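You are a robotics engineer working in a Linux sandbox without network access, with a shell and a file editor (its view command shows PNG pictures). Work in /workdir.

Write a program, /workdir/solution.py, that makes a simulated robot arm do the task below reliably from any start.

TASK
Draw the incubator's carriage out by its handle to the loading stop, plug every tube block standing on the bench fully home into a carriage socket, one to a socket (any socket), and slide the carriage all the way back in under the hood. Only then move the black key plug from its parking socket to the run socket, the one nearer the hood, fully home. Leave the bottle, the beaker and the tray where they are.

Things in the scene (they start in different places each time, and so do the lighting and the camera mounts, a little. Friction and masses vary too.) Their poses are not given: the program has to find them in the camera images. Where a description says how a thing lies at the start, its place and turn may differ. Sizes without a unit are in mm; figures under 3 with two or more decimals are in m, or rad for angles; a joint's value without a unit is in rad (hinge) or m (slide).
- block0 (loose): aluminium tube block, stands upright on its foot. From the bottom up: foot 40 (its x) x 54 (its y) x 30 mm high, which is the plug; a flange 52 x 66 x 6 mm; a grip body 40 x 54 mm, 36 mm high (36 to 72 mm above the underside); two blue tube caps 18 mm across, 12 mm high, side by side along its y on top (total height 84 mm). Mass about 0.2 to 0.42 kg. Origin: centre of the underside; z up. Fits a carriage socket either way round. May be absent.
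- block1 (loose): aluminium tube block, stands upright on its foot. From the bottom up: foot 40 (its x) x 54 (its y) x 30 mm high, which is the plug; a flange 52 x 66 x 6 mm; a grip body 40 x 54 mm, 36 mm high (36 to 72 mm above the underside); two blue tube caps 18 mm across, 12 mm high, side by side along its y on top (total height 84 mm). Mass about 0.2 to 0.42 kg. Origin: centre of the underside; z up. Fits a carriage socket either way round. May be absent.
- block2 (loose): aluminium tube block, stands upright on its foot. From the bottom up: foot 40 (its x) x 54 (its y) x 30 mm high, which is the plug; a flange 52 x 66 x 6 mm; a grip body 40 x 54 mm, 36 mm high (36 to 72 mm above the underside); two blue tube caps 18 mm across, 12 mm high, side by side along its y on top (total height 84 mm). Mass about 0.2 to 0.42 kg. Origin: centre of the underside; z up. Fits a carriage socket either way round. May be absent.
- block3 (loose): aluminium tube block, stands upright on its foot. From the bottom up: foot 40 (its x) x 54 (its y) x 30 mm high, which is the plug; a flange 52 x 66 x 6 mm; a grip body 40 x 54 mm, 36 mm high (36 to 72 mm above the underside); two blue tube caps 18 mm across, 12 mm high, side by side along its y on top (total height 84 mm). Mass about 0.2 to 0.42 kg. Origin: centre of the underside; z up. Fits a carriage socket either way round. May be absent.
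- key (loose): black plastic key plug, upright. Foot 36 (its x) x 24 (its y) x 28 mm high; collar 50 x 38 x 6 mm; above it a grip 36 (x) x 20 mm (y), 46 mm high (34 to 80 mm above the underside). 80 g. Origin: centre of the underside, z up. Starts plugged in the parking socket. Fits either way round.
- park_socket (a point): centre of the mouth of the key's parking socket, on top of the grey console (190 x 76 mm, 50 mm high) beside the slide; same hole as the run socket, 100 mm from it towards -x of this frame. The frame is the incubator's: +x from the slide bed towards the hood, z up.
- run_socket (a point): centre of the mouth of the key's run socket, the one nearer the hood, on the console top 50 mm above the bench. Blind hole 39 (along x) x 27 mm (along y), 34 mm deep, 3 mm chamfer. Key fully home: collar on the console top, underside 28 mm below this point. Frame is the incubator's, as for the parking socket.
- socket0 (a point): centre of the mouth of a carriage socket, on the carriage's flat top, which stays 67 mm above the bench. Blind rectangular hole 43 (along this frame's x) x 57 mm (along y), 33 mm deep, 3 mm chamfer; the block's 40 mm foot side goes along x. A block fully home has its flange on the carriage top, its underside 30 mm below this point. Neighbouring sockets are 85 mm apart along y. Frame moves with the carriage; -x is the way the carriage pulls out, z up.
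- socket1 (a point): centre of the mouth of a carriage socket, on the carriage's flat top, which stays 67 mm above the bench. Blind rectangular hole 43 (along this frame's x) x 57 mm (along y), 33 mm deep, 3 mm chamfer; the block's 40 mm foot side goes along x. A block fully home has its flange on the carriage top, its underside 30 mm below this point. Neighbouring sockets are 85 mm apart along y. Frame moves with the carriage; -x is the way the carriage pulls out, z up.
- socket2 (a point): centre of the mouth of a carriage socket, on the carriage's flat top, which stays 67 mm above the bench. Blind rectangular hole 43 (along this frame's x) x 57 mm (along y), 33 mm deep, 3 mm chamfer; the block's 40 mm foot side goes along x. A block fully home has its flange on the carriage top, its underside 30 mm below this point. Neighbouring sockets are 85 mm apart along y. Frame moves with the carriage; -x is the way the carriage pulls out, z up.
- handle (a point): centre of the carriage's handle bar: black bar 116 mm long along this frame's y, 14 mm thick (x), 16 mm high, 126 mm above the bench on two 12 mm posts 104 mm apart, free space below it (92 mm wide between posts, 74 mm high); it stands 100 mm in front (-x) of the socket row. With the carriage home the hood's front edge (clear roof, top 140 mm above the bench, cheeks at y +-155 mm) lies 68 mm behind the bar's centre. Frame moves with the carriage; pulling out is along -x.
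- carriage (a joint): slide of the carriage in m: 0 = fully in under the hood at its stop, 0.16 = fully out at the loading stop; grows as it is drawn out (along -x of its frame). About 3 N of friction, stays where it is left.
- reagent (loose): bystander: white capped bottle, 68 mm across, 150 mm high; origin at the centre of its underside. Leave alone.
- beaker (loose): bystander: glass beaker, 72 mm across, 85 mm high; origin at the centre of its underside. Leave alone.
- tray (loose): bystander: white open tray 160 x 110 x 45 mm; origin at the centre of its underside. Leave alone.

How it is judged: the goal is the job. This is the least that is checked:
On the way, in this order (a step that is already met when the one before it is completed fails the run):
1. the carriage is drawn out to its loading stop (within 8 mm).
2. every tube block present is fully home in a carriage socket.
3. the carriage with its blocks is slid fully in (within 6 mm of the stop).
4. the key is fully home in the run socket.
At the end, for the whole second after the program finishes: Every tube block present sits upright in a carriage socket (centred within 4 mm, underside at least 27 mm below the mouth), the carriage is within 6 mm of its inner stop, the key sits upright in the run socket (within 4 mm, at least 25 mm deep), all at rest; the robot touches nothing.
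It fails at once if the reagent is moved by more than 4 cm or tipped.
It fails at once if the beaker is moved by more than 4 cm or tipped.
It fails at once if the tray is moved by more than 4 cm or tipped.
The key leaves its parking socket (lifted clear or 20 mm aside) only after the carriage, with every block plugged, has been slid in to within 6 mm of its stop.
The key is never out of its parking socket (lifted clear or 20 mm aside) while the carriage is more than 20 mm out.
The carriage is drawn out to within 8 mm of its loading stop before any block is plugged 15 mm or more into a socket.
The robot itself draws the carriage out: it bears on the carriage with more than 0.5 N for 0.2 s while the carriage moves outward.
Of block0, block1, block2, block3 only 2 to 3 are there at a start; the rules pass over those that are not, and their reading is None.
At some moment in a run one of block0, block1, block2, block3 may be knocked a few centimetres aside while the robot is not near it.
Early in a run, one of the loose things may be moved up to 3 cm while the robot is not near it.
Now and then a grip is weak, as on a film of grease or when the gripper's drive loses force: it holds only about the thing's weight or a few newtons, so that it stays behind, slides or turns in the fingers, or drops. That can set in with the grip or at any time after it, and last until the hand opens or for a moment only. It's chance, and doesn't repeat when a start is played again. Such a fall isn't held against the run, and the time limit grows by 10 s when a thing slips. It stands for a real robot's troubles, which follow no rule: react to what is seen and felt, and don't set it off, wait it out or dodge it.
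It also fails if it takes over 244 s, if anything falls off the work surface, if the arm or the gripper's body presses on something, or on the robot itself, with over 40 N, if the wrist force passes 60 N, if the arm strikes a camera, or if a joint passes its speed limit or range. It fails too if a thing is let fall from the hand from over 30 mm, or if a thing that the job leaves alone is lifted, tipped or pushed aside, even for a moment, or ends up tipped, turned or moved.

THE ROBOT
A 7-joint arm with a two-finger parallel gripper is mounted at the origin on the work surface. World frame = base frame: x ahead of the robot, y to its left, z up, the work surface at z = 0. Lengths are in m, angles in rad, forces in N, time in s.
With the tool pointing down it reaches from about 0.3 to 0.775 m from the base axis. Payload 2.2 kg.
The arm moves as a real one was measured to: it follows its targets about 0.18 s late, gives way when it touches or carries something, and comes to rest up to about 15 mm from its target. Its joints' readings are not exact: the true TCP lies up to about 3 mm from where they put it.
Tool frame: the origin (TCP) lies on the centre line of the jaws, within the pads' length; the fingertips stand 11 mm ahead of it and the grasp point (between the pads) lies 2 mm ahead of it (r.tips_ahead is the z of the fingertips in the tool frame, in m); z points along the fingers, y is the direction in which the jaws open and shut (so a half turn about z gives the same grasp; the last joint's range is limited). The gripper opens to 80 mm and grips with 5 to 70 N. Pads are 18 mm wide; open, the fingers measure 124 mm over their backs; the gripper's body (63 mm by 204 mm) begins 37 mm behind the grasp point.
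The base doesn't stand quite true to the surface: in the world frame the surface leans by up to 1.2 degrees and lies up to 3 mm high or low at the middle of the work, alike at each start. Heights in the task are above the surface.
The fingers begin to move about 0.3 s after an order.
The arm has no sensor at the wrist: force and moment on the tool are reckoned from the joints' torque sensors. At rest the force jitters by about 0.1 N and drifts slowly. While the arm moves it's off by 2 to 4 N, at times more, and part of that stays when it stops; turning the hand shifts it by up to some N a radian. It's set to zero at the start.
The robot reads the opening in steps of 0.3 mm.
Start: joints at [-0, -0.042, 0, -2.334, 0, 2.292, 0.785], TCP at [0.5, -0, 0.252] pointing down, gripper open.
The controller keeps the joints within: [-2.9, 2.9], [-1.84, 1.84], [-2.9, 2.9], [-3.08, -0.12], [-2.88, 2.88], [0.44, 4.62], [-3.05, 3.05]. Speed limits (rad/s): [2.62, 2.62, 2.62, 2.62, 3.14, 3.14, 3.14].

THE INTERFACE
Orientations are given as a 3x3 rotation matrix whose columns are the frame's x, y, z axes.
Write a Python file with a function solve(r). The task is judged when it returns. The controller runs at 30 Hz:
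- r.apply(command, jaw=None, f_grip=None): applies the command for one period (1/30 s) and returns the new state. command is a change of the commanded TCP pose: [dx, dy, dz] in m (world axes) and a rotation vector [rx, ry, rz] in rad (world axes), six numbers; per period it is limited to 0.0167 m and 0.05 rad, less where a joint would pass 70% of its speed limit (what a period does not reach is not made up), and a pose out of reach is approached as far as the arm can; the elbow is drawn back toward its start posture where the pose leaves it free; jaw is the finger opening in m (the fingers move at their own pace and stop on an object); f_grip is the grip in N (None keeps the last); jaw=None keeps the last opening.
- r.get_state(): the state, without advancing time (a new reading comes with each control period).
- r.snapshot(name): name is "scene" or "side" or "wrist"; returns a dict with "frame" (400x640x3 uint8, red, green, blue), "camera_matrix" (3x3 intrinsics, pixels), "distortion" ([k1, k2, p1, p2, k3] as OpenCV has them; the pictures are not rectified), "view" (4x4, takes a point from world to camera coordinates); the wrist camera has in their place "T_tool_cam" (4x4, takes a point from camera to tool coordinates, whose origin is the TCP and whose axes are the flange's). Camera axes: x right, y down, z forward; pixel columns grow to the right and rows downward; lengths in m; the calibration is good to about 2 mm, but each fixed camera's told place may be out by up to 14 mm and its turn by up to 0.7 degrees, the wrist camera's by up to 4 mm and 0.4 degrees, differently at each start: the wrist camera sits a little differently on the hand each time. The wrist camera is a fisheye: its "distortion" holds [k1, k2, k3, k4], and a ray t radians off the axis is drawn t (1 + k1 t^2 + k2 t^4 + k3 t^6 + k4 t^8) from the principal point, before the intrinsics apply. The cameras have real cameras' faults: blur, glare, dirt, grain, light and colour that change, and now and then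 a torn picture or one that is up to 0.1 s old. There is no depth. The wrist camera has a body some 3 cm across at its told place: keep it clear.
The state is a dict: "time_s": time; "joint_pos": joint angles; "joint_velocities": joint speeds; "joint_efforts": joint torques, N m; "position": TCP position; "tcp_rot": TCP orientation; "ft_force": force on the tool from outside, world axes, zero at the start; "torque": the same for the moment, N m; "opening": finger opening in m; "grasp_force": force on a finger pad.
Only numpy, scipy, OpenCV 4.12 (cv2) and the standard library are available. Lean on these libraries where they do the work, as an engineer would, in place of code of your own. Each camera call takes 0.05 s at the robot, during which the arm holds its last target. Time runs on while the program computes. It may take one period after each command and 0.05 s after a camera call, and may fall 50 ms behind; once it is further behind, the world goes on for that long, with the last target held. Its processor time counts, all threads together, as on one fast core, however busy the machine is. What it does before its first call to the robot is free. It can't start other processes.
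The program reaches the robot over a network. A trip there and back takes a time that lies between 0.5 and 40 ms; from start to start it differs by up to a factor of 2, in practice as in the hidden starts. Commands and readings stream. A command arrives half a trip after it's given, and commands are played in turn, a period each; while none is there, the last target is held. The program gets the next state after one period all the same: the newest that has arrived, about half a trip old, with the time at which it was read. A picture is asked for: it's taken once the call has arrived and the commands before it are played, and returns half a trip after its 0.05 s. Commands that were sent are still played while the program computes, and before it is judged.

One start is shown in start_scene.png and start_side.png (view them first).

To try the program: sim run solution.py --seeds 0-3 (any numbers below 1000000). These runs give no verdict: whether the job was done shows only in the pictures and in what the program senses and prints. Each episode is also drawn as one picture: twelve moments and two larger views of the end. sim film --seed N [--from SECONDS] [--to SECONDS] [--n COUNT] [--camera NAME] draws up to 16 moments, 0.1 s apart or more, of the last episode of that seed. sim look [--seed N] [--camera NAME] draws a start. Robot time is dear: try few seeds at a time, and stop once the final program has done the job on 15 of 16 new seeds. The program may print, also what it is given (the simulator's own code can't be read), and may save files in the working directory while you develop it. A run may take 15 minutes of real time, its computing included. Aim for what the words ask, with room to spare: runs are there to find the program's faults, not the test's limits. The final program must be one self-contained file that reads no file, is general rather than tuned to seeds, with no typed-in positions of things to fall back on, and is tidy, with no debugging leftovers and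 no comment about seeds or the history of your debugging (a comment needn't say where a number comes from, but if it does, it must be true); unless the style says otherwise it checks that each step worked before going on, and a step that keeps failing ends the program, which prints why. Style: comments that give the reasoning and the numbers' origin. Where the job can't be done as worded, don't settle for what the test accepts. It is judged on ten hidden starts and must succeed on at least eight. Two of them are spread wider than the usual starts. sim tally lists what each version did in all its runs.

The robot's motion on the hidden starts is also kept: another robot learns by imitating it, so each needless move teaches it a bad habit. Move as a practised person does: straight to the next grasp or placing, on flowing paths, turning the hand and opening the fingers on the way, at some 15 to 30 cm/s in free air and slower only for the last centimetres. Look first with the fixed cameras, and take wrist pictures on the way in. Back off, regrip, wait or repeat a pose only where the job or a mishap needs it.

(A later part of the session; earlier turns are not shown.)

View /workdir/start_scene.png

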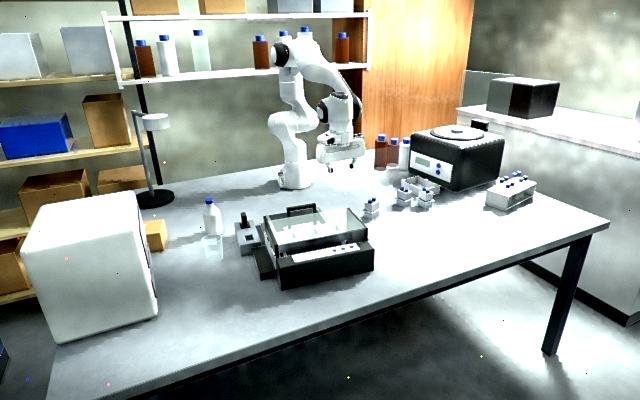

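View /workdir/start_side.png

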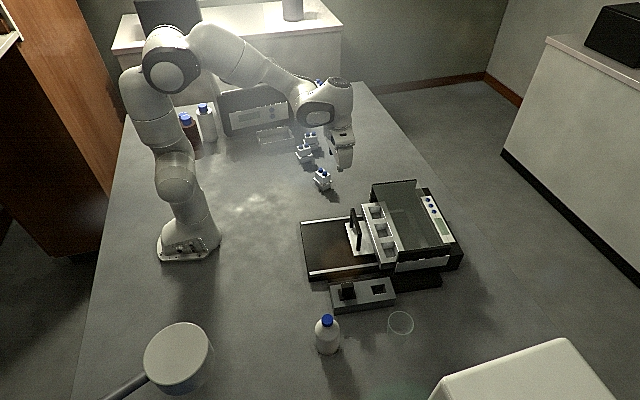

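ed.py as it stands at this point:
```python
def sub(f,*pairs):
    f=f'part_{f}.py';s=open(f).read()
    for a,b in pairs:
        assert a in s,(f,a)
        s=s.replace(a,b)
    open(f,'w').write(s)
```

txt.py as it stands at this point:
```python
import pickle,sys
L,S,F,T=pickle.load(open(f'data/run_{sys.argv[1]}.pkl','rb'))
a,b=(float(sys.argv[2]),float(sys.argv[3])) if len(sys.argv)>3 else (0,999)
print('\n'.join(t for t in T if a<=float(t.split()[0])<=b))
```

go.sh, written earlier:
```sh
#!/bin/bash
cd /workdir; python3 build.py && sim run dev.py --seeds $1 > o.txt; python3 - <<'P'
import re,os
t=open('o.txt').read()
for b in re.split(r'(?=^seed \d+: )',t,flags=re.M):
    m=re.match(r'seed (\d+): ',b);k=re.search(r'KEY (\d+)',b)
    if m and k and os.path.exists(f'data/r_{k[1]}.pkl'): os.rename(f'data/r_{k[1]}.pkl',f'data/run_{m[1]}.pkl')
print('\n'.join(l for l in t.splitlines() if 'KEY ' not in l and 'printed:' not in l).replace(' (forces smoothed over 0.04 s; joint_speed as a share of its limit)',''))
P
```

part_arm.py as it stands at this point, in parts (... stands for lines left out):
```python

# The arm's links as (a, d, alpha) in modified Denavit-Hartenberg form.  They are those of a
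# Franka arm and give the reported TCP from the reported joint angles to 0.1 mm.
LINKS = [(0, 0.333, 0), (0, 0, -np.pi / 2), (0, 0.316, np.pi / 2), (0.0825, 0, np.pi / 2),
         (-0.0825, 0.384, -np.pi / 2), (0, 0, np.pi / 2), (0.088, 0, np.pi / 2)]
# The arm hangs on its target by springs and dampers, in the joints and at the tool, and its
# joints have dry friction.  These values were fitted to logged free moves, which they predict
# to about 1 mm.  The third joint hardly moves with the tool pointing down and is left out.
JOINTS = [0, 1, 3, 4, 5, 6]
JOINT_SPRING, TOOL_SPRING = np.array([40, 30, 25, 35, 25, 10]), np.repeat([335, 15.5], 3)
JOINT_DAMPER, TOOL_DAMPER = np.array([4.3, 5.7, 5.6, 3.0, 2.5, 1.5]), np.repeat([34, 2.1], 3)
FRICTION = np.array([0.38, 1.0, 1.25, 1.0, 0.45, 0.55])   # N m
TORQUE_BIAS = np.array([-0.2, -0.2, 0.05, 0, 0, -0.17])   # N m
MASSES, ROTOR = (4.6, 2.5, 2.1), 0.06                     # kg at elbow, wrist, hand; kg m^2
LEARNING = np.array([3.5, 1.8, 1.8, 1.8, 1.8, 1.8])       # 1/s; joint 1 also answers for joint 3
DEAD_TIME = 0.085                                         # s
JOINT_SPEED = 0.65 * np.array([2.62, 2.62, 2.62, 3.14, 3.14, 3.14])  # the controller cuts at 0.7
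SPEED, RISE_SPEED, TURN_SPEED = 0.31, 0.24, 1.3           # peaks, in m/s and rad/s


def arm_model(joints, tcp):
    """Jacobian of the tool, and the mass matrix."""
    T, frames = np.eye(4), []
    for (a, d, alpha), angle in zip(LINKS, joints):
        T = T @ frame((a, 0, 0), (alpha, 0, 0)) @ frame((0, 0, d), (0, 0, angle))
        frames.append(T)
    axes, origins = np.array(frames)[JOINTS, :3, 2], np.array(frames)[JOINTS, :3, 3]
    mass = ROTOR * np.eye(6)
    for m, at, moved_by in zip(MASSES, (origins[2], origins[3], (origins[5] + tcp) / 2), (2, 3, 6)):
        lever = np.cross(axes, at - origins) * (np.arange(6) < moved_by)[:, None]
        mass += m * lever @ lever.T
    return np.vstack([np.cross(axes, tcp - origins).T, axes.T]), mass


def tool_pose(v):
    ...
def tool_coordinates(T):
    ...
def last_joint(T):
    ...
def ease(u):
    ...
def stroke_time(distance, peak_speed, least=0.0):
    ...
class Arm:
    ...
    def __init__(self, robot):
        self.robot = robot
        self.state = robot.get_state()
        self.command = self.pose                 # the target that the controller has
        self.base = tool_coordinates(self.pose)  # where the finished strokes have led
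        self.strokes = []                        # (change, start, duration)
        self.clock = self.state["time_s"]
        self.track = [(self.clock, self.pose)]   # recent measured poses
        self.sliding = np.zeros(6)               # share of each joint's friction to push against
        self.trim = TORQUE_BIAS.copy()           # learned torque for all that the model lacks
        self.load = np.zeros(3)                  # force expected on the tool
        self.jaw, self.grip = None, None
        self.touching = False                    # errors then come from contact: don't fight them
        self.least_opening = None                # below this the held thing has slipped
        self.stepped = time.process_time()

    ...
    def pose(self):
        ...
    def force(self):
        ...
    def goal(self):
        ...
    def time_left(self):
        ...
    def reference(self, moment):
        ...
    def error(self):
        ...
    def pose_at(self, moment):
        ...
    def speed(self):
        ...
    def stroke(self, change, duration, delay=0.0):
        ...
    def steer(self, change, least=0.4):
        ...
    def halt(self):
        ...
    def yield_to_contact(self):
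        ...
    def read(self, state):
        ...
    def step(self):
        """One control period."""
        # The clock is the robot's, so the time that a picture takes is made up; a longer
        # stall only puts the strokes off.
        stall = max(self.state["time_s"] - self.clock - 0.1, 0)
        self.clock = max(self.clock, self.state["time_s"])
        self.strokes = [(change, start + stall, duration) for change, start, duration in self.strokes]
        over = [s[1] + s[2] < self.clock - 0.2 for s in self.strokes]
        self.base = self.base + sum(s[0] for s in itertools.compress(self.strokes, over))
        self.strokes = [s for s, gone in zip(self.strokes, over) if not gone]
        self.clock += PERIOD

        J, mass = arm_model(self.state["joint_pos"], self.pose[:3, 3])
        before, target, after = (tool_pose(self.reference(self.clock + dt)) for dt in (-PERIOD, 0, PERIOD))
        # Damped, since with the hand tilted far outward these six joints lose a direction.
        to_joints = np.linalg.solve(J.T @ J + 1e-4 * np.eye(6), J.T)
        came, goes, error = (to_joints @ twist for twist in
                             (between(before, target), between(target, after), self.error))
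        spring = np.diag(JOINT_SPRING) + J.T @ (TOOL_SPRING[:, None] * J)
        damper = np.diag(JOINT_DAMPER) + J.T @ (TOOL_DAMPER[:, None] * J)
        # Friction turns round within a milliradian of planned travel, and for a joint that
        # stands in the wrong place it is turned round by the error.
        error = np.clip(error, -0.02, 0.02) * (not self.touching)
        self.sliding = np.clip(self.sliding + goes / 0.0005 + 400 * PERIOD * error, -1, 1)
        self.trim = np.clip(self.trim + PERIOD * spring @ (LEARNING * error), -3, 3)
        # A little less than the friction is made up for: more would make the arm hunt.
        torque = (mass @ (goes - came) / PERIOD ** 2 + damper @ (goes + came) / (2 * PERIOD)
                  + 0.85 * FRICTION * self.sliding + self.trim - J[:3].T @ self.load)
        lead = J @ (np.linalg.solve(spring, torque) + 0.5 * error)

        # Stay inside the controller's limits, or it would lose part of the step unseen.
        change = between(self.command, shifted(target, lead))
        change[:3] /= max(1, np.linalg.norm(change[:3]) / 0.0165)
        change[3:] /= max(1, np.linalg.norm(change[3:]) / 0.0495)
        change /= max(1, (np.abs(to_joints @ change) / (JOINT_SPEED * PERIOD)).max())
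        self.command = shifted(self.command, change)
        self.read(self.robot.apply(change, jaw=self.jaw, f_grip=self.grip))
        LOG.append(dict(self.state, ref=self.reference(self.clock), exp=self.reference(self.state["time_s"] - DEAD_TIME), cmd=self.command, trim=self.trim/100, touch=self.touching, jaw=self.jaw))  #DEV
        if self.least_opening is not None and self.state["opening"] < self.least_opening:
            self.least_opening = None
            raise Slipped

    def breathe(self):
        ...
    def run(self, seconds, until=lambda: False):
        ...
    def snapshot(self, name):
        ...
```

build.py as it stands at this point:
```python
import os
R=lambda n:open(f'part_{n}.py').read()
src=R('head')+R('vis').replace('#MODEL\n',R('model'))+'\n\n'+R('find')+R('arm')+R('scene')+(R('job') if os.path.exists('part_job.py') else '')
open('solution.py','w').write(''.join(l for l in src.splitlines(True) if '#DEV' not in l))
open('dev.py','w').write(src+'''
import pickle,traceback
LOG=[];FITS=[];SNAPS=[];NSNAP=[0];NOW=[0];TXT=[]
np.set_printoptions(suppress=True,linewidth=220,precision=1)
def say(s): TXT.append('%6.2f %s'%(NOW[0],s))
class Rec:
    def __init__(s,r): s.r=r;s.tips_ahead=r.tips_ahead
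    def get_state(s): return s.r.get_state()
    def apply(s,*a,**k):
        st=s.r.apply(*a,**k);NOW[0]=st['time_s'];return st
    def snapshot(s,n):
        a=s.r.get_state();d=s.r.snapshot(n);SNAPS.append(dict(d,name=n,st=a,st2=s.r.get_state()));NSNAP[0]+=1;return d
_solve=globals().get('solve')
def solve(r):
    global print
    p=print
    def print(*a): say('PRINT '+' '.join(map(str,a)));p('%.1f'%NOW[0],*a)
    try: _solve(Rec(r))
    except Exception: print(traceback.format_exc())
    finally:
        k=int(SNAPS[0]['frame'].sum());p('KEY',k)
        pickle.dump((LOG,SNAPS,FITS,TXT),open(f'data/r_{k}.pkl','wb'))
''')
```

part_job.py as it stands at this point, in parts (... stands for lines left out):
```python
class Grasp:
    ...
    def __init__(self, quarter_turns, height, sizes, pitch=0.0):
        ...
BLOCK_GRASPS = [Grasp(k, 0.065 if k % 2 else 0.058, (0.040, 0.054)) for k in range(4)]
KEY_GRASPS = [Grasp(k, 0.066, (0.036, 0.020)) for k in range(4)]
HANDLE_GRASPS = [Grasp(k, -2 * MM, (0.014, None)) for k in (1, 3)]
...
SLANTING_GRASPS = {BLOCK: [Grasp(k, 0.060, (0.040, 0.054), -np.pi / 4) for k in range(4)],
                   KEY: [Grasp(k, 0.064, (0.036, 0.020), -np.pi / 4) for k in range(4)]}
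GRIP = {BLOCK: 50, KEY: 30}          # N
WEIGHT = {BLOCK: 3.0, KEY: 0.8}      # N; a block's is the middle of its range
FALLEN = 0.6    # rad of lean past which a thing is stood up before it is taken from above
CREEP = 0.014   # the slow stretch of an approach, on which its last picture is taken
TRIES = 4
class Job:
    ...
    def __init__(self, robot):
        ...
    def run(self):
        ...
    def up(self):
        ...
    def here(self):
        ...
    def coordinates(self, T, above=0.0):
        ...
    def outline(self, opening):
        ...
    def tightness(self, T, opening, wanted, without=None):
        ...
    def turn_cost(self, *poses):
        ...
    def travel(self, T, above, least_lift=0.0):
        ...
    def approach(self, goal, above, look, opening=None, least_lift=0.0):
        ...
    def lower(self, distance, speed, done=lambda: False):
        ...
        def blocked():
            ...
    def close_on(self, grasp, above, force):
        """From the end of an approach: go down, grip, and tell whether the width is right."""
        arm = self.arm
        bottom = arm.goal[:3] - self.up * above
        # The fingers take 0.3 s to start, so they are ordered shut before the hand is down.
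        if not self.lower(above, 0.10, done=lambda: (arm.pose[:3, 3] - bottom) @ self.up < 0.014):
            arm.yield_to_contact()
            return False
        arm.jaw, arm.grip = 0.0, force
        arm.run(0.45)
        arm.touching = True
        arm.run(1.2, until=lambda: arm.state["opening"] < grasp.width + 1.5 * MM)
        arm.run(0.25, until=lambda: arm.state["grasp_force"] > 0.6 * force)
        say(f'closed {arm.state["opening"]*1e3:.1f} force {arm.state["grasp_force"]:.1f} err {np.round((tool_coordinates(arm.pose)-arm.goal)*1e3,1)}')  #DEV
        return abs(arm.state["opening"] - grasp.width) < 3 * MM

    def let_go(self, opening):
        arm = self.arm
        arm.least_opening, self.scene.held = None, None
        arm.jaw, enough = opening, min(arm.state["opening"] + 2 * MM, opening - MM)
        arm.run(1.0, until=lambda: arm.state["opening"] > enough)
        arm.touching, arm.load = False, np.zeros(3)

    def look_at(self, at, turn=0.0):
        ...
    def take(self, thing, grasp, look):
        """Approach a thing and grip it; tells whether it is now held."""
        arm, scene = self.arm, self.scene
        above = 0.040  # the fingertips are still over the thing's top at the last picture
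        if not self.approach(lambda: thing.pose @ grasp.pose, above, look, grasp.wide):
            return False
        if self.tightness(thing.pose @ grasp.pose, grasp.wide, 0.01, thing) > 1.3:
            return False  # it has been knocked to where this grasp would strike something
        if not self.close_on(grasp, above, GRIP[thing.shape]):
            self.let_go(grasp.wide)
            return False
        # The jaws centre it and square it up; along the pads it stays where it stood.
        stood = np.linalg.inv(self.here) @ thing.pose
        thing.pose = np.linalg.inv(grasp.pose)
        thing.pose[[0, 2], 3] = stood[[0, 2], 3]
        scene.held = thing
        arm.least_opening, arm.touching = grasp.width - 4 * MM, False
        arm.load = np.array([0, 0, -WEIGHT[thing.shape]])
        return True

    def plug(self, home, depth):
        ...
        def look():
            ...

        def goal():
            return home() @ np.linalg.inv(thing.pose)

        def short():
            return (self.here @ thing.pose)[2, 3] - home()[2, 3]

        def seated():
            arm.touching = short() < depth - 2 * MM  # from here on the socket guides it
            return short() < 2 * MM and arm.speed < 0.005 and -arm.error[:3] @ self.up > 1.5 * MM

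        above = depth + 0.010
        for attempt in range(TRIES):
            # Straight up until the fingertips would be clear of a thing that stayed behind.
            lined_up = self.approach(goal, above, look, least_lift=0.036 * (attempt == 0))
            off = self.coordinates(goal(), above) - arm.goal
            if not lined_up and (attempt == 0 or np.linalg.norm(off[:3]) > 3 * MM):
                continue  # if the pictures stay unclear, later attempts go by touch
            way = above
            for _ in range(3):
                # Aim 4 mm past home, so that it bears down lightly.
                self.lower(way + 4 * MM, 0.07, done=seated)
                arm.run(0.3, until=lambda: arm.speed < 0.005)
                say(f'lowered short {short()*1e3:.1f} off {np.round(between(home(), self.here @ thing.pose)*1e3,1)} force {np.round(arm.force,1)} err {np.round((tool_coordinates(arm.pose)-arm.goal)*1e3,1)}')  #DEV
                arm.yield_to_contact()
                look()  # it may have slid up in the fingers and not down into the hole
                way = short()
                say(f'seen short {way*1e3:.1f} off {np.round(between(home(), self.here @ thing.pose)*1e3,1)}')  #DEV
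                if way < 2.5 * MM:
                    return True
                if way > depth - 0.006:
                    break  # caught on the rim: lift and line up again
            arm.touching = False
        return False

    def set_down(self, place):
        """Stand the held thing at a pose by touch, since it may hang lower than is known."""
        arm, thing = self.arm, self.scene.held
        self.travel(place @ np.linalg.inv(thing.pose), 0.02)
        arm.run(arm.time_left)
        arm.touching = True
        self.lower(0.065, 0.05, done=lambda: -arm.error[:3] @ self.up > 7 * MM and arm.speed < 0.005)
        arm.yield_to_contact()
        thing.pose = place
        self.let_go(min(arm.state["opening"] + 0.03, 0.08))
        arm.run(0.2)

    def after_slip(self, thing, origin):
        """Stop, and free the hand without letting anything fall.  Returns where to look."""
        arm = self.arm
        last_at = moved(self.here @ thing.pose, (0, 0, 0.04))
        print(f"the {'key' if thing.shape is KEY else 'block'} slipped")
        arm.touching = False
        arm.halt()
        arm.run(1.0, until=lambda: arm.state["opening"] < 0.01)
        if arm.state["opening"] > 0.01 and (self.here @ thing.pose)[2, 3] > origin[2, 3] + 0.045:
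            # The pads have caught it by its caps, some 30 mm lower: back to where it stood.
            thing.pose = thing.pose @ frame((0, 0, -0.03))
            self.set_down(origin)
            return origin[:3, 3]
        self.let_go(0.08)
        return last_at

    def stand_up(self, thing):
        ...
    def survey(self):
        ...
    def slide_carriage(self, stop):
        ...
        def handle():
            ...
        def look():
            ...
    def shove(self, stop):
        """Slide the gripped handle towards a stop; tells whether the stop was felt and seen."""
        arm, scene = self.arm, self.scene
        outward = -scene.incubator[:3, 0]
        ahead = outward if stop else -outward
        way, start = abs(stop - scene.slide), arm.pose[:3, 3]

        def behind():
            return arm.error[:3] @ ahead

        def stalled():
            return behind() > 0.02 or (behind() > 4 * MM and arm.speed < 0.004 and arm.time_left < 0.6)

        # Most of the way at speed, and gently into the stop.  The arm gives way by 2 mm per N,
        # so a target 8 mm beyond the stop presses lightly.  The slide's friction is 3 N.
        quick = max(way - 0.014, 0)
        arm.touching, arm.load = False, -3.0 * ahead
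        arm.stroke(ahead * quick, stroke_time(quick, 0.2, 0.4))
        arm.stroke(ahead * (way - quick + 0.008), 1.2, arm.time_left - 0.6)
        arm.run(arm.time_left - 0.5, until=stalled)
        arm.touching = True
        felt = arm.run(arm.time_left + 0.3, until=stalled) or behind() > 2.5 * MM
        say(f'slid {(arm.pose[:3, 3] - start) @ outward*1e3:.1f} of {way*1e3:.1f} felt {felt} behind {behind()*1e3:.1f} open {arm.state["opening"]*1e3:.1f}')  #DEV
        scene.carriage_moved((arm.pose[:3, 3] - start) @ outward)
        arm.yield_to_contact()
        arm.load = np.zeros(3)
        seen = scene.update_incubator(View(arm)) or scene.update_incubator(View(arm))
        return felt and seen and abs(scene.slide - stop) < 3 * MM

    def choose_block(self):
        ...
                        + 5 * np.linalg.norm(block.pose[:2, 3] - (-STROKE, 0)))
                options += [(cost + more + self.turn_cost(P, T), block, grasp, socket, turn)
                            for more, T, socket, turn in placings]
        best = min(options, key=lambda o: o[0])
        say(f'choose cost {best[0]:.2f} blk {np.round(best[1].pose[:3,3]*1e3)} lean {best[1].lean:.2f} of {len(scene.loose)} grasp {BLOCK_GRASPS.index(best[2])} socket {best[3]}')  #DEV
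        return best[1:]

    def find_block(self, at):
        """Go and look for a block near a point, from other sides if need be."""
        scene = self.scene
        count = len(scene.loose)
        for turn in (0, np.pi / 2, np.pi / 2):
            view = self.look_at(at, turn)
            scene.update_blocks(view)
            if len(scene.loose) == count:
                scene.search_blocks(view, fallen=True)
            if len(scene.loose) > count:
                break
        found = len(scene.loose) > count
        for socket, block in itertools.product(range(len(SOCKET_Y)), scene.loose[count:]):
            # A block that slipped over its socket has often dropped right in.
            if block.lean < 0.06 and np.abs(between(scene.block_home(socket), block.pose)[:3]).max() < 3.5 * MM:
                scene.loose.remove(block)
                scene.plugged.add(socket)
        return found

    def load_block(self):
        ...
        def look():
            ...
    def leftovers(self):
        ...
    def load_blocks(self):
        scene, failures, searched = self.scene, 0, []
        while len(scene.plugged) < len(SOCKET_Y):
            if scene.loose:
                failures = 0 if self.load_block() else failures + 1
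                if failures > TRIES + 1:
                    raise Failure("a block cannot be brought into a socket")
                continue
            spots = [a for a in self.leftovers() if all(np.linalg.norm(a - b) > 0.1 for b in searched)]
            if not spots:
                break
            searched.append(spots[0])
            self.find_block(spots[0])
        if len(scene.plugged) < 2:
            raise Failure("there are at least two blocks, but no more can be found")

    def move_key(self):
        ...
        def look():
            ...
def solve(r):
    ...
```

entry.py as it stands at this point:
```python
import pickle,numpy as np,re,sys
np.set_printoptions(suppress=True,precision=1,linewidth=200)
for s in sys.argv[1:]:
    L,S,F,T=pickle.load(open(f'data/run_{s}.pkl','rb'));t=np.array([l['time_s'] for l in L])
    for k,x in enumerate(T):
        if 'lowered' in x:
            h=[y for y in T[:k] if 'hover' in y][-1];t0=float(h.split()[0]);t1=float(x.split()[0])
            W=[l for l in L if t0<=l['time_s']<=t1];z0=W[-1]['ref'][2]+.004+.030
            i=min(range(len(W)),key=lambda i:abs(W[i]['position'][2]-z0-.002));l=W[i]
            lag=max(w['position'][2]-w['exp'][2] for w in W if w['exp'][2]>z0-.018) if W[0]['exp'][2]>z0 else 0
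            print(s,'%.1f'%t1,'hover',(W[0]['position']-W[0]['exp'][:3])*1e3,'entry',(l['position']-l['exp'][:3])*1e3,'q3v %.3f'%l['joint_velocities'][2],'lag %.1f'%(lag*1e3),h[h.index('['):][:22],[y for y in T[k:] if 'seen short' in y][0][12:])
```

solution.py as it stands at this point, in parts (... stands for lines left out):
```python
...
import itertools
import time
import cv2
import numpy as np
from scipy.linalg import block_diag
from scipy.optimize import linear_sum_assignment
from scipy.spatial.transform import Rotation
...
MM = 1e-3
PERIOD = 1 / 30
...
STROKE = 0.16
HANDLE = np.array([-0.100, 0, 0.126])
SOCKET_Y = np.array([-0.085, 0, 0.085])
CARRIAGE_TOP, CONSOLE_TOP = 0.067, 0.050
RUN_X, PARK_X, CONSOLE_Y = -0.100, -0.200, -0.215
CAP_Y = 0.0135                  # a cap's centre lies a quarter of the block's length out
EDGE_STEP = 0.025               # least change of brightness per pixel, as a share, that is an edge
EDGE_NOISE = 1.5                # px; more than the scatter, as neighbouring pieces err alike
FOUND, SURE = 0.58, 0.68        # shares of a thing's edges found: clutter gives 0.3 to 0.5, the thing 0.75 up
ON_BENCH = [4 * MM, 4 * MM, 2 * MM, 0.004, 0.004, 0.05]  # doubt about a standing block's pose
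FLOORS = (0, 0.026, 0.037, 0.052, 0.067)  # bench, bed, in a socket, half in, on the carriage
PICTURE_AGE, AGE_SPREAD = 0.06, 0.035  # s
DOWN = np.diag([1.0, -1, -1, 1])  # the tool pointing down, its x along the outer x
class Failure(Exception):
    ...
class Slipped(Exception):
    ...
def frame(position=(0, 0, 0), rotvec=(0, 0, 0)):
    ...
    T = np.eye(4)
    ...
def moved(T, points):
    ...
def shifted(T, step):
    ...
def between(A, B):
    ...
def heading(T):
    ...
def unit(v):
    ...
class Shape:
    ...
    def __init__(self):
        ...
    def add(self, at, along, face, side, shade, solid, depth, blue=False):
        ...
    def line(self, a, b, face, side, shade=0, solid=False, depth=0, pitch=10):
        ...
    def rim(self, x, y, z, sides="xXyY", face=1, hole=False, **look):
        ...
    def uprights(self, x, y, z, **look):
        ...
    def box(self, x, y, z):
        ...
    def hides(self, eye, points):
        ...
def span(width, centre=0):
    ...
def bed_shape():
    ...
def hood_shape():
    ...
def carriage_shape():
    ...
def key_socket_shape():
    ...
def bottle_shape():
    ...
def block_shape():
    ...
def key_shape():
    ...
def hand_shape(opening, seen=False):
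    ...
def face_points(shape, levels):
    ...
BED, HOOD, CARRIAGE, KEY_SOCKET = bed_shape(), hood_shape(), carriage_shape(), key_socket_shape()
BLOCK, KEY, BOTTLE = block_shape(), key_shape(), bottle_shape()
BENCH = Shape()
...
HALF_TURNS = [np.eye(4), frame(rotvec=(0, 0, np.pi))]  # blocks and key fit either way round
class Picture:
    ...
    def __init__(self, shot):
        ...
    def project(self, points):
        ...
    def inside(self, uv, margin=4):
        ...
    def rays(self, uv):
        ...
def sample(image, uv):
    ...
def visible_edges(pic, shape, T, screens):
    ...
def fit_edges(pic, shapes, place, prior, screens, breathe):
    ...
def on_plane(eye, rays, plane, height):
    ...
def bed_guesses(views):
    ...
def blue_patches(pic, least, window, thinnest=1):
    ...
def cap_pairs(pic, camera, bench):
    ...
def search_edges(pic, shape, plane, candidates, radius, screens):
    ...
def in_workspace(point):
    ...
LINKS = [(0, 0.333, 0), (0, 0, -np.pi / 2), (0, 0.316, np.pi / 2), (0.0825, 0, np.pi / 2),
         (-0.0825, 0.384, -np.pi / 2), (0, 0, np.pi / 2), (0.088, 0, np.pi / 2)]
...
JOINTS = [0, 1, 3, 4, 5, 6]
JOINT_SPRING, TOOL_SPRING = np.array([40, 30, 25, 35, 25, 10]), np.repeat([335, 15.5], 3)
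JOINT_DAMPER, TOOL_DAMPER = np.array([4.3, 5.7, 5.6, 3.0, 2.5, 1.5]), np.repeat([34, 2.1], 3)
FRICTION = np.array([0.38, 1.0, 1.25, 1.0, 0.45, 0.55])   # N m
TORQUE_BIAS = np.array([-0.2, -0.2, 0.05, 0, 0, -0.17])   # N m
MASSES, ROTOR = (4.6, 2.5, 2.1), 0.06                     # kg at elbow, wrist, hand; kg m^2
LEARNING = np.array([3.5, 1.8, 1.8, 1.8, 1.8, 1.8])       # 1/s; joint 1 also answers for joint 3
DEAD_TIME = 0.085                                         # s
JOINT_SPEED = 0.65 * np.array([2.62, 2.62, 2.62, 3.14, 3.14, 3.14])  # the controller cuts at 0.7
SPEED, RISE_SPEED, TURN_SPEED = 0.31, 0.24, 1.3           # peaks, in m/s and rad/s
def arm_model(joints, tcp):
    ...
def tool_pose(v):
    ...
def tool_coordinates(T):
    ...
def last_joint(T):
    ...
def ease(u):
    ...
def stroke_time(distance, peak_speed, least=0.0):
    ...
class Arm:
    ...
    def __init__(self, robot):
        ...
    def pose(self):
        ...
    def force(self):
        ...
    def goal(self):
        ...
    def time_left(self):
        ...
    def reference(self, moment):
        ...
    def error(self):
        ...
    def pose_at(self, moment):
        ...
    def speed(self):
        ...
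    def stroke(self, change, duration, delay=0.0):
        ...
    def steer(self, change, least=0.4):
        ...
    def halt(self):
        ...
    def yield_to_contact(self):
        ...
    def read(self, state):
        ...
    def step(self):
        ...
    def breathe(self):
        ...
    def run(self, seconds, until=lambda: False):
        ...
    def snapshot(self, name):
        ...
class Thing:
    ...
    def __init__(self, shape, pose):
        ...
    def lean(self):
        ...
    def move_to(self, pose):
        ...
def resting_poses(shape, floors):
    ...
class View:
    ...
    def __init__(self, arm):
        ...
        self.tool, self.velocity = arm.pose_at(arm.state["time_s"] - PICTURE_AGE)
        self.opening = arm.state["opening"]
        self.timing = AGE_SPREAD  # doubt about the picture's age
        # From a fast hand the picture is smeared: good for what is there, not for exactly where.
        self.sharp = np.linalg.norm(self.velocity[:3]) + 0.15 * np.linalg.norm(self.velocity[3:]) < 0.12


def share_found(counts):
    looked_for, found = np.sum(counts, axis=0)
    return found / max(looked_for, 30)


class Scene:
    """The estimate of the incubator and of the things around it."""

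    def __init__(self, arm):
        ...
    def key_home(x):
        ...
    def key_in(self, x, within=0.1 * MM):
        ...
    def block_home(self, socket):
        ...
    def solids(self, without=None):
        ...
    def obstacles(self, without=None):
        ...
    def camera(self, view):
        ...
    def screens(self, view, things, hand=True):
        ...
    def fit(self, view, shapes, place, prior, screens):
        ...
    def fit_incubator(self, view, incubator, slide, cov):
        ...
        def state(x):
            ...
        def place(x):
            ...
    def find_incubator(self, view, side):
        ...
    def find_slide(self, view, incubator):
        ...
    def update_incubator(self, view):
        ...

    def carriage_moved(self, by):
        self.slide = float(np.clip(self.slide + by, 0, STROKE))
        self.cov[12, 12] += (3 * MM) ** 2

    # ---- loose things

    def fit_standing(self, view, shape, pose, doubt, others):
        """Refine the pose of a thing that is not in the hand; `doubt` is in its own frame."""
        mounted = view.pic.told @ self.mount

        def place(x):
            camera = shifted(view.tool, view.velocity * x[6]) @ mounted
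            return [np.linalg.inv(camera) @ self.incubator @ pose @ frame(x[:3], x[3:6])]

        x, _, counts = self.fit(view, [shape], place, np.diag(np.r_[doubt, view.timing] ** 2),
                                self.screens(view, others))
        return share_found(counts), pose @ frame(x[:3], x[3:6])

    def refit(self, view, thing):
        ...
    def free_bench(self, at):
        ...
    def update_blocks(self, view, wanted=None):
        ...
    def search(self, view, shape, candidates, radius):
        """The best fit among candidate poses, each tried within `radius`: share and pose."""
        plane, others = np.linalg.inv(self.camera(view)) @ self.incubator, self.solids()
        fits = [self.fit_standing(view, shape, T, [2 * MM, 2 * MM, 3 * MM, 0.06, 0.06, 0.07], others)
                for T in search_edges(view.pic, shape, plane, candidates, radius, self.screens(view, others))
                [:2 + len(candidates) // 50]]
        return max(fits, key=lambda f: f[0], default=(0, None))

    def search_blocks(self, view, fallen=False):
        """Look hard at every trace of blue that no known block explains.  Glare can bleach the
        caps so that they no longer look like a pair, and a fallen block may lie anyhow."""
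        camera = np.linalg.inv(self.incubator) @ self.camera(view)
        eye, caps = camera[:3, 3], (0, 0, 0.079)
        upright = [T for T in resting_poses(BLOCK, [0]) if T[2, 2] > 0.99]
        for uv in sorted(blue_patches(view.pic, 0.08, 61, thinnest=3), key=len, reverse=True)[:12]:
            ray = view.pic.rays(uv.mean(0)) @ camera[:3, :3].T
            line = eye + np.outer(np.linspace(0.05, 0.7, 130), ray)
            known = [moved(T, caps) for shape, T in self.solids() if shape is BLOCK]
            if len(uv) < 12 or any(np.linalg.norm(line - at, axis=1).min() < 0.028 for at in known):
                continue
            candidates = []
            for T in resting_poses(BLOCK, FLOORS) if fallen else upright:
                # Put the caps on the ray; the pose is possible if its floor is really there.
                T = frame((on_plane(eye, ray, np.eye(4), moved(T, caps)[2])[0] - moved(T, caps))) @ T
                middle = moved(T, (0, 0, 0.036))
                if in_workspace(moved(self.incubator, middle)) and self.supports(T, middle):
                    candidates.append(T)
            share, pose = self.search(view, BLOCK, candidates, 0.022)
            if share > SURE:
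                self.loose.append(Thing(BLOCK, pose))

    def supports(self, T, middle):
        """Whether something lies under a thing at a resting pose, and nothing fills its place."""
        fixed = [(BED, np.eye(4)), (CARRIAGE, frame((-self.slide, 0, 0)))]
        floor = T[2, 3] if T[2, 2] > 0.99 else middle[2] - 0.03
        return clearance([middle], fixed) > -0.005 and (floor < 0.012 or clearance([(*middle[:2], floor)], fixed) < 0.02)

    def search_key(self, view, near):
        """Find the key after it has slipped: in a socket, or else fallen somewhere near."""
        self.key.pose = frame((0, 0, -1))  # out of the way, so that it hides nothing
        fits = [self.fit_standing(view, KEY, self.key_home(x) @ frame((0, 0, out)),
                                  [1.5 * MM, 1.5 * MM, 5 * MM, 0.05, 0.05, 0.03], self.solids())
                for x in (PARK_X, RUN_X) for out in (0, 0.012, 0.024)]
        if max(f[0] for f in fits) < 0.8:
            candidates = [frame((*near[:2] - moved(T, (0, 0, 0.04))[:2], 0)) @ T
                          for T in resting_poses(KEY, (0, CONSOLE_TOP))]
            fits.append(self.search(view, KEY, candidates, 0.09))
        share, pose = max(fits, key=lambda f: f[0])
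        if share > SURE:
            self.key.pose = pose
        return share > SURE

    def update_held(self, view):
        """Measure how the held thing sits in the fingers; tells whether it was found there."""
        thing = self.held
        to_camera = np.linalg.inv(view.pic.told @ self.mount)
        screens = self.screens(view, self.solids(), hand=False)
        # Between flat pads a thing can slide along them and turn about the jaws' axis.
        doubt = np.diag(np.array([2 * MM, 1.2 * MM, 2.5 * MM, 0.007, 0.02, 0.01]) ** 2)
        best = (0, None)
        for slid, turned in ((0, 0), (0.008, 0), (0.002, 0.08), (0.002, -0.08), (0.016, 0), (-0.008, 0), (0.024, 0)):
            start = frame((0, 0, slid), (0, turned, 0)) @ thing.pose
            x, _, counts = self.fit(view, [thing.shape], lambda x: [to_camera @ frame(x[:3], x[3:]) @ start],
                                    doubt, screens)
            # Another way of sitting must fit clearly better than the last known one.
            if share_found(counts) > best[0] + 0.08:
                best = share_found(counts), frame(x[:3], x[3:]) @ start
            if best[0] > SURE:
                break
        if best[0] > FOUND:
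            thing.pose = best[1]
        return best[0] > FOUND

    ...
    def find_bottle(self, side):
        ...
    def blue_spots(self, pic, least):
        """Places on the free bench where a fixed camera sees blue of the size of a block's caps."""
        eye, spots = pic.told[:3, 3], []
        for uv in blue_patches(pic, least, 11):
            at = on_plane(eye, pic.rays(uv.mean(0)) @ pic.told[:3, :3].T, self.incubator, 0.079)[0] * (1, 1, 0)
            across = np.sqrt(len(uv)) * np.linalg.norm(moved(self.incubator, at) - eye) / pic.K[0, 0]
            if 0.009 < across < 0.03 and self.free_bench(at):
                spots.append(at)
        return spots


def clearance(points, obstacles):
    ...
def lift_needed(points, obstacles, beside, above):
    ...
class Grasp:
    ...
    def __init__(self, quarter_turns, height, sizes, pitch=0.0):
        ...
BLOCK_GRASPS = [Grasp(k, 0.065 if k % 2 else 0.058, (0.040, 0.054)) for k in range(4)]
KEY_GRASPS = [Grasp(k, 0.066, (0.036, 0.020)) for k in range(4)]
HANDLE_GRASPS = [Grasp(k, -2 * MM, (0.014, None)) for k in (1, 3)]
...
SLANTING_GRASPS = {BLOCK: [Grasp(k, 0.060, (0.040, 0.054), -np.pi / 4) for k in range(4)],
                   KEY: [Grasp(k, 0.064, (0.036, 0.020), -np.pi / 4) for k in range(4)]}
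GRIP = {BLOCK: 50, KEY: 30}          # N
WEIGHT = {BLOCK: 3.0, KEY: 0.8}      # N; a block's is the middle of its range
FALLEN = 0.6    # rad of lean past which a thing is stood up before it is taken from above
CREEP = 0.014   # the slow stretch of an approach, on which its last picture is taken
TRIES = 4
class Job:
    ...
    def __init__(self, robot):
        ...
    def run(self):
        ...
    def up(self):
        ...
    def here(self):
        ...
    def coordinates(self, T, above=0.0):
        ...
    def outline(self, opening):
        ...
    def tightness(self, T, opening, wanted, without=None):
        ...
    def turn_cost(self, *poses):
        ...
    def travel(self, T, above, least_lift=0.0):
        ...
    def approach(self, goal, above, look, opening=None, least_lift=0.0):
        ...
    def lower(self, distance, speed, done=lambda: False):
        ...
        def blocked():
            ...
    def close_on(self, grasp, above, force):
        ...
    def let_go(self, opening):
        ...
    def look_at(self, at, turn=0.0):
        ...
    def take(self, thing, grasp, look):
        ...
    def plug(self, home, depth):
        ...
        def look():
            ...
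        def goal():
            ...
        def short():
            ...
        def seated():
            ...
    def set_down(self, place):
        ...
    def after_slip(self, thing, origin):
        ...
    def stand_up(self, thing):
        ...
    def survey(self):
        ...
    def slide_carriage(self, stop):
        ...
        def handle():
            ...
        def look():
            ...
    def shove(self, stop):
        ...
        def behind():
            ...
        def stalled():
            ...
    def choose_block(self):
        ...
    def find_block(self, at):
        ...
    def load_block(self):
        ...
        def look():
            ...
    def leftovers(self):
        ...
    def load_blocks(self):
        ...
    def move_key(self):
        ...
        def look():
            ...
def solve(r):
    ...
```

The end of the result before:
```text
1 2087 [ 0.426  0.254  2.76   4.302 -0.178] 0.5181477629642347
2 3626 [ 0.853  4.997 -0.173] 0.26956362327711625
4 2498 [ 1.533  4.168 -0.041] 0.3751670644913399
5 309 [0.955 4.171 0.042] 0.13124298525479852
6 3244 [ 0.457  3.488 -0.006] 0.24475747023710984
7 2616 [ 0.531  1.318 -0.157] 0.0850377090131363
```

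```bash
cd /workdir; python3 - <<'E'
from ed import sub
s=open('part_arm.py').read()
i=s.index("# to about 1 mm.  The third");j=s.index("SPEED, RISE_SPEED")
s=s[:i]+'''# to about 1 mm.
JOINT_SPRING, TOOL_SPRING = np.array([40, 30, 50, 25, 35, 25, 10]), np.repeat([335, 15.5], 3)
JOINT_DAMPER, TOOL_DAMPER = np.array([3.5, 5.2, 4.5, 4.8, 3.5, 3.0, 1.35]), np.repeat([34, 2.1], 3)
FRICTION = np.array([0.43, 0.95, 0.28, 1.4, 1.0, 0.46, 0.54])   # N m
TORQUE_BIAS = np.array([-0.2, -0.18, 0, 0, 0, 0, -0.16])        # N m
MASSES, ROTOR = (4.6, 2.5, 2.1), 0.06    # kg at the elbow, wrist and hand; kg m^2
ELBOW_RETURN = 0.3                       # 1/s at which the controller draws joint 3 back to zero
DEAD_TIME = 0.085                        # s
JOINT_SPEED = 0.65 * np.repeat([2.62, 3.14], (4, 3))   # the controller cuts at 0.7 of the limits
'''+s[j:]
open('part_arm.py','w').write(s)
sub('arm',("np.array(frames)[JOINTS, :3, 2], np.array(frames)[JOINTS, :3, 3]","np.array(frames)[:, :3, 2], np.array(frames)[:, :3, 3]"),
("ROTOR * np.eye(6)","ROTOR * np.eye(7)"),("(origins[2], origins[3], (origins[5] + tcp) / 2), (2, 3, 6))","(origins[3], origins[4], (origins[6] + tcp) / 2), (3, 4, 7))"),("np.arange(6) < moved_by","np.arange(7) < moved_by"),
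("self.sliding = np.zeros(6) ","self.sliding = np.zeros(7) "),
("""        # Damped, since with the hand tilted far outward these six joints lose a direction.
        to_joints = np.linalg.solve(J.T @ J + 1e-4 * np.eye(6), J.T)
        came, goes, error = (to_joints @ twist for twist in
                             (between(before, target), between(target, after), self.error))
""","""        to_joints = np.linalg.pinv(J, rcond=0.01)
        drift = (to_joints @ J - np.eye(7))[2] * 2 * ELBOW_RETURN * PERIOD * self.state["joint_pos"][2]
        came, goes = to_joints @ between(before, target) + drift, to_joints @ between(target, after) + drift
        error = np.clip(to_joints @ (self.error * self.firm), -0.02, 0.02)
"""),("        error = np.clip(error, -0.02, 0.02) * (not self.touching)\n",""),("spring @ (LEARNING * error)","2.2 * spring @ error"),
("        self.touching = False                    # errors then come from contact: don't fight them\n","        self.firm = FREE                         # in which directions errors are corrected\n"),
("touch=self.touching","touch=not self.firm.any()"),
("def arm_model","""# In contact an error tells where the thing touched is, and fighting it would only build force.
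FREE, RESTING, GUIDED = np.ones(6), np.array([1, 1, 0, 1, 1, 1]), np.zeros(6)


def arm_model"""))
s=open('part_arm.py').read().replace("rad/s\n\n\n# In contact","rad/s\n# In contact");open('part_arm.py','w').write(s)
s=open('part_job.py').read()
i=s.index("        def seated():");j=s.index("    def set_down")
s=s[:i]+'''        def entered():
            return short() < depth - 4 * MM  # past the 3 mm chamfer

        def seated():
            return short() < 2 * MM and arm.speed < 0.005 and -arm.error[:3] @ self.up > 1.5 * MM

        above = depth + 0.009
        for attempt in range(TRIES):
            # Straight up until the fingertips would be clear of a thing that stayed behind.
            lined_up = self.approach(goal, above, look, least_lift=0.036 * (attempt == 0))
            off = self.coordinates(goal(), above) - arm.goal
            if not lined_up and (attempt == 0 or np.linalg.norm(off[:3]) > 3 * MM):
                continue  # if the pictures stay unclear, later attempts go by touch
            # The foot has 1.5 mm of play and slides poorly on the chamfer, so the hand goes
            # into the mouth slowly, and still corrects sideways while it bears on the rim.
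            arm.stroke(-self.up * 0.020, 1.15)
            arm.run(0.4)
            arm.firm = RESTING
            if not arm.run(1.5, until=entered):
                say(f'rim short {short()*1e3:.1f} off {np.round(between(home(), self.here @ thing.pose)*1e3,1)} force {np.round(arm.force,1)}')  #DEV
                arm.yield_to_contact()
                arm.firm = FREE
                continue
            arm.firm = GUIDED
            way = above - 0.020
            for push in range(3):
                # Aim 4 mm past home, so that it bears down lightly.
                self.lower(way + 4 * MM, 0.07, done=seated)
                arm.run(0.3, until=lambda: arm.speed < 0.005)
                say(f'lowered short {short()*1e3:.1f} off {np.round(between(home(), self.here @ thing.pose)*1e3,1)} force {np.round(arm.force,1)} err {np.round((tool_coordinates(arm.pose)-arm.goal)*1e3,1)}')  #DEV
                arm.yield_to_contact()
                look()  # it may have slid up in the fingers and not down into the hole
                way = short()
                say(f'seen short {way*1e3:.1f} off {np.round(between(home(), self.here @ thing.pose)*1e3,1)}')  #DEV
                if way < 2.5 * MM:
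                    return True
                if way > depth - 0.006:
                    break
                if push and way < 0.008:
                    return True  # it won't go deeper: it has slid down in the fingers unseen
            arm.firm = FREE
        return False

'''+s[j:]
s=s.replace("arm.touching = True\n        self.lower(0.065","arm.firm = RESTING\n        self.lower(0.065").replace("arm.touching = True","arm.firm = GUIDED").replace("arm.touching = False","arm.firm = FREE").replace("arm.touching, arm.load = False,","arm.firm, arm.load = FREE,").replace("arm.least_opening, arm.touching = grasp.width - 4 * MM, False","arm.least_opening, arm.firm = grasp.width - 4 * MM, FREE")
assert 'touching' not in s
open('part_job.py','w').write(s)
sub('scene',("""        doubt = np.diag(np.array([2 * MM, 1.2 * MM, 2.5 * MM, 0.007, 0.02, 0.01]) ** 2)
        best = (0, None)
        for slid, turned in ((0, 0), (0.008, 0), (0.002, 0.08), (0.002, -0.08), (0.016, 0), (-0.008, 0), (0.024, 0)):
""","""        doubt = np.diag(np.array([2 * MM, 1.2 * MM, 2.5 * MM, 0.007, 0.02, 0.01]) ** 2)
        tries = [(0, 0, doubt)] + [(slid, turned, doubt) for slid, turned in (
            (0.008, 0), (0.002, 0.08), (0.002, -0.08), (0.016, 0), (-0.008, 0), (0.024, 0))]
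        if thing.shape is KEY:
            # Black and glossy, it shows few edges, but it was taken from a known place.
            tries.insert(0, (0, 0, doubt / 25))
        best = (0, None)
        for slid, turned, doubt in tries:
"""),("best[0] + 0.08:","best[0] + 0.12:"),
("            if best[0] > SURE:\n                break\n        if best[0] > FOUND:","            if best[0] > SURE:\n                break\n        if best[0] > FOUND:"),
("""        fits = [self.fit_standing(view, shape, T, [2 * MM, 2 * MM, 3 * MM, 0.06, 0.06, 0.07], others)
""","""        fits = [self.fit_standing(view, shape, T, [2 * MM, 2 * MM, 3 * MM, 0.06, 0.06, 0.07], others, least=90)
"""),("def fit_standing(self, view, shape, pose, doubt, others):","def fit_standing(self, view, shape, pose, doubt, others, least=30):"),
("        return share_found(counts), pose @","        return share_found(counts, least), pose @"),
("def share_found(counts):\n    looked_for, found = np.sum(counts, axis=0)\n    return found / max(looked_for, 30)",'def share_found(counts, least=30):\n    """Share of the pieces of edge found; fewer than `least` in sight prove little."""\n    looked_for, found = np.sum(counts, axis=0)\n    return found / max(looked_for, least)'),
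("""            known = [moved(T, caps) for shape, T in self.solids() if shape is BLOCK]
            if len(uv) < 12 or any(np.linalg.norm(line - at, axis=1).min() < 0.028 for at in known):
""","""            if len(uv) < 12 or self.sees_known_block(eye, ray[0], 0.008):
"""),("            line = eye + np.outer(np.linspace(0.05, 0.7, 130), ray)\n",""),
("    def supports(self",'''    def sees_known_block(self, eye, ray, slack):
        """Whether a line of sight passes within `slack` of a known block, which may mirror its caps."""
        blocks = [(shape, T) for shape, T in self.solids() if shape is BLOCK]
        heights = np.linspace(0, 0.15, 31)
        return clearance(eye + np.outer((heights - eye[2]) / min(ray[2], -1e-3), ray), blocks) < slack

    def supports(self'''),
("""        eye, spots = pic.told[:3, 3], []
        for uv in blue_patches(pic, least, 11):
            at = on_plane(eye, pic.rays(uv.mean(0)) @ pic.told[:3, :3].T, self.incubator, 0.079)[0] * (1, 1, 0)
            across = np.sqrt(len(uv)) * np.linalg.norm(moved(self.incubator, at) - eye) / pic.K[0, 0]
            if 0.009 < across < 0.03 and self.free_bench(at):
""","""        camera = np.linalg.inv(self.incubator) @ pic.told
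        eye, spots = camera[:3, 3], []
        for uv in blue_patches(pic, least, 11):
            ray = pic.rays(uv.mean(0)) @ camera[:3, :3].T
            at = on_plane(eye, ray, np.eye(4), 0.079)[0] * (1, 1, 0)
            across = np.sqrt(len(uv)) * np.linalg.norm(at - eye) / pic.K[0, 0]
            # The camera's told pose can put a line of sight 35 mm out.
            if 0.009 < across < 0.03 and self.free_bench(at) and not self.sees_known_block(eye, ray[0], 0.035):
"""),
("            if share > SURE:\n                self.loose.append(Thing(BLOCK, pose))","            if share > SURE and clearance([moved(pose, (0, 0, 0.036))], self.solids()) > -0.005:\n                self.loose.append(Thing(BLOCK, pose))"),
("            share, pose = self.search(view, BLOCK, candidates, 0.022)","            share, pose = self.search(view, BLOCK, candidates, 0.022)"))
sub('job',("    def find_block(self, at):","    def find_block(self, at, turns=(0, np.pi / 2, np.pi / 2)):"),("for turn in (0, np.pi / 2, np.pi / 2):\n            view","for turn in turns:\n            view"),("self.find_block(spots[0])","self.find_block(spots[0], turns=(0,))"))
E
sed -i "s/z0=W\[-1\]\['ref'\]\[2\]+.004+.030/z0=W[-1]['position'][2]+.030/" entry.py
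export OPENBLAS_NUM_THREADS=1; ./go.sh 14-19 | grep -v drawn; python3 entry.py 14 15 16 17 18 19;  for s in 14 15 16 17 18 19; do python3 txt.py $s | grep -E "rim|seen False|spot|slipped" | cut -c1-130; done
```

```text
seed 14: ran (41.46 s, 0.63 s of it while the program computed)
  peaks: {'wrist_N': 11.09, 'joint_speed': 0.39}
    40.0 done: blocks plugged, carriage in, key in the run socket
seed 15: ran (39.13 s, 0.59 s of it while the program computed)
  peaks: {'wrist_N': 12.84, 'joint_speed': 0.48}
    37.7 done: blocks plugged, carriage in, key in the run socket
seed 16: ran (53.33 s, 0.46 s of it while the program computed)
  peaks: {'wrist_N': 11.41, 'joint_speed': 0.5}
    51.9 done: blocks plugged, carriage in, key in the run socket
seed 17: ran (39.42 s, 0.34 s of it while the program computed)
  peaks: {'wrist_N': 10.64, 'joint_speed': 0.44}
    38.0 done: blocks plugged, carriage in, key in the run socket
seed 18: ran (40.47 s, 0.35 s of it while the program computed)
  peaks: {'wrist_N': 9.9, 'joint_speed': 0.51}
    39.0 done: blocks plugged, carriage in, key in the run socket
seed 19: ran (39.56 s, 0.4 s of it while the program computed)
  peaks: {'wrist_N': 11.96, 'joint_speed': 0.56}
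    38.1 done: blocks plugged, carriage in, key in the run socket
6 run
14 17.7 hover [-1.1  0.2  0.4] entry [-0.5  0.2 -0.8] q3v 0.006 lag 0.6 [-0.9 -0.6 -0.2  0.1 1 short -0.6 off [-0.4 -0.7 -0.6 -3.2 -1.1 -1.2]
14 26.2 hover [-1.2  1.1  0.8] entry [-0.4  0.2 -0.5] q3v 0.024 lag 0.8 [ 0.7 -0.1  2.   2.9   short -2.1 off [-0.5 -0.3 -2.1  6.2 -2.9 -6.9]
14 38.7 hover [-0.3 -0.3 -1. ] entry [ 0.1 -0.1 -1.3] q3v 0.001 lag 1.0 [  0.1  -1.3   0.7 -13 short -0.7 off [-0.  -0.1 -0.7 -1.5  1.5  1.6]
15 14.3 hover [-0.1 -0.8  0.3] entry [-0.2  0.5 -0.4] q3v 0.057 lag 0.4 [ 3.7 -2.7 -1.3  0.8   short -1.3 off [-0.3 -0.7 -1.3  9.8 -9.4 -2.3]
15 23.8 hover [ 0.3 -0.5 -0.1] entry [-0.4  0.2 -0.5] q3v -0.000 lag 0.4 [ 0.6 -0.5  2.   4.2 - short -2.1 off [  0.5   0.2  -2.1  -3.4 -14.5   0.5]
15 36.4 hover [ 0.1  0.1 -0.3] entry [-0.9 -0.6 -1. ] q3v 0.011 lag 0.9 [-0.1 -1.3  0.3 10.2 - short -0.1 off [ 0.8 -0.7 -0.1 -1.9 -3.5 -2.2]
16 15.5 hover [ 0.3  0.7 -0. ] entry [-0.2  0.9 -0.3] q3v 0.045 lag 0.1 [-0.6  0.1 -2.6 -1.3 - short 0.9 off [ 0.9 -0.9  0.9  9.5 -6.2 -5.8]
16 26.7 hover [0.1 0.6 0.3] entry [-0.5  0.3 -0.4] q3v 0.043 lag 0.4 [-0.8 -0.4 -0.4  0.9   short -0.1 off [ 0.9 -0.9 -0.1  7.4 -4.2  0. ]
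16 38.1 hover [0.3 1.8 0.1] entry [-0.3  0.4  0. ] q3v -0.001 lag 0.1 [ 4.3 -2.1 -3.5 -4.  1 short 1.7 off [ 0.8 -0.9  1.7 -1.6 -0.6  0.8]
16 50.6 hover [-0.3 -0.3  0.1] entry [-0.6 -0.2 -1. ] q3v 0.014 lag 0.8 [ 0.4 -1.8  0.2  9.8   short 0.1 off [ 0.2 -0.8  0.1 -2.6 -1.3 -1.8]
17 14.1 hover [0.8 0.6 0.9] entry [ 0.1  0.5 -0.4] q3v 0.017 lag 0.9 [-0.7 -3.2 -0.9  0.4   short 0.0 off [ 1.4 -0.3  0.   7.4  1.3 -3.7]
17 24.2 hover [-0.7  1.5 -0.1] entry [-0.3  0.4 -0.2] q3v 0.052 lag -0.1 [ 0.9 -0.   1.2 -0.2   short -1.4 off [ 1.2 -0.3 -1.4  9.7 -5.  -4.4]
17 36.7 hover [-0.  -0.  -1.5] entry [ 0.2  0.4 -0.6] q3v -0.002 lag 0.8 [ 0.  -0.6 -0.6  0.2 - short -0.4 off [ 0.3 -0.3 -0.4 -3.5 -1.1  1.4]
18 15.8 hover [0.1 1.  0.2] entry [0.3 0.6 0. ] q3v 0.039 lag 0.2 [ 2.1  0.2 -1.  -0.4 - short 0.5 off [-0.3 -1.2  0.5  6.8 11.  -2.5]
18 25.1 hover [-1.1  2.8 -0.2] entry [-0.4  1.3 -0.1] q3v 0.084 lag 0.1 [-1.9 -0.9  0.5 -0.4 - short -2.0 off [-0.3 -0.4 -2.   6.2 -9.8  0.2]
18 37.8 hover [0.3 0.1 0.3] entry [-0.1 -0.1 -1.3] q3v -0.002 lag 1.0 [ -0.1  -1.1  -0.1 -11 short -0.4 off [ 0.2 -0.8 -0.4 -3.1  0.7  2.1]
19 14.0 hover [0.9 1.7 0.9] entry [ 0.   1.8 -0.7] q3v -0.040 lag 9.0 [ 1.6 -1.3  0.2 -4.5 - short -1.1 off [ 1.1 -0.1 -1.1 -6.9 -3.4  1.3]
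19 24.3 hover [0.7 2.  0.1] entry [-0.7  1.2 -0.5] q3v 0.074 lag 0.2 [ 0.1  0.6 -0.5 -4.  - short -1.0 off [  0.8  -0.2  -1.   10.4 -11.9  -0.9]
19 36.9 hover [-0.3 -0.4  0.2] entry [-0.2 -0.5 -1.2] q3v -0.002 lag 0.8 [-0.  -1.3 -1.1 -9.3 - short 0.5 off [ 0.1 -0.7  0.5 -3.3  0.7  2.4]
 15.25 rim short 29.0 off [ 1.3 -0.1 29.   1.1 -4.5  2.3] force [-0.6  0.9  2.2]
```

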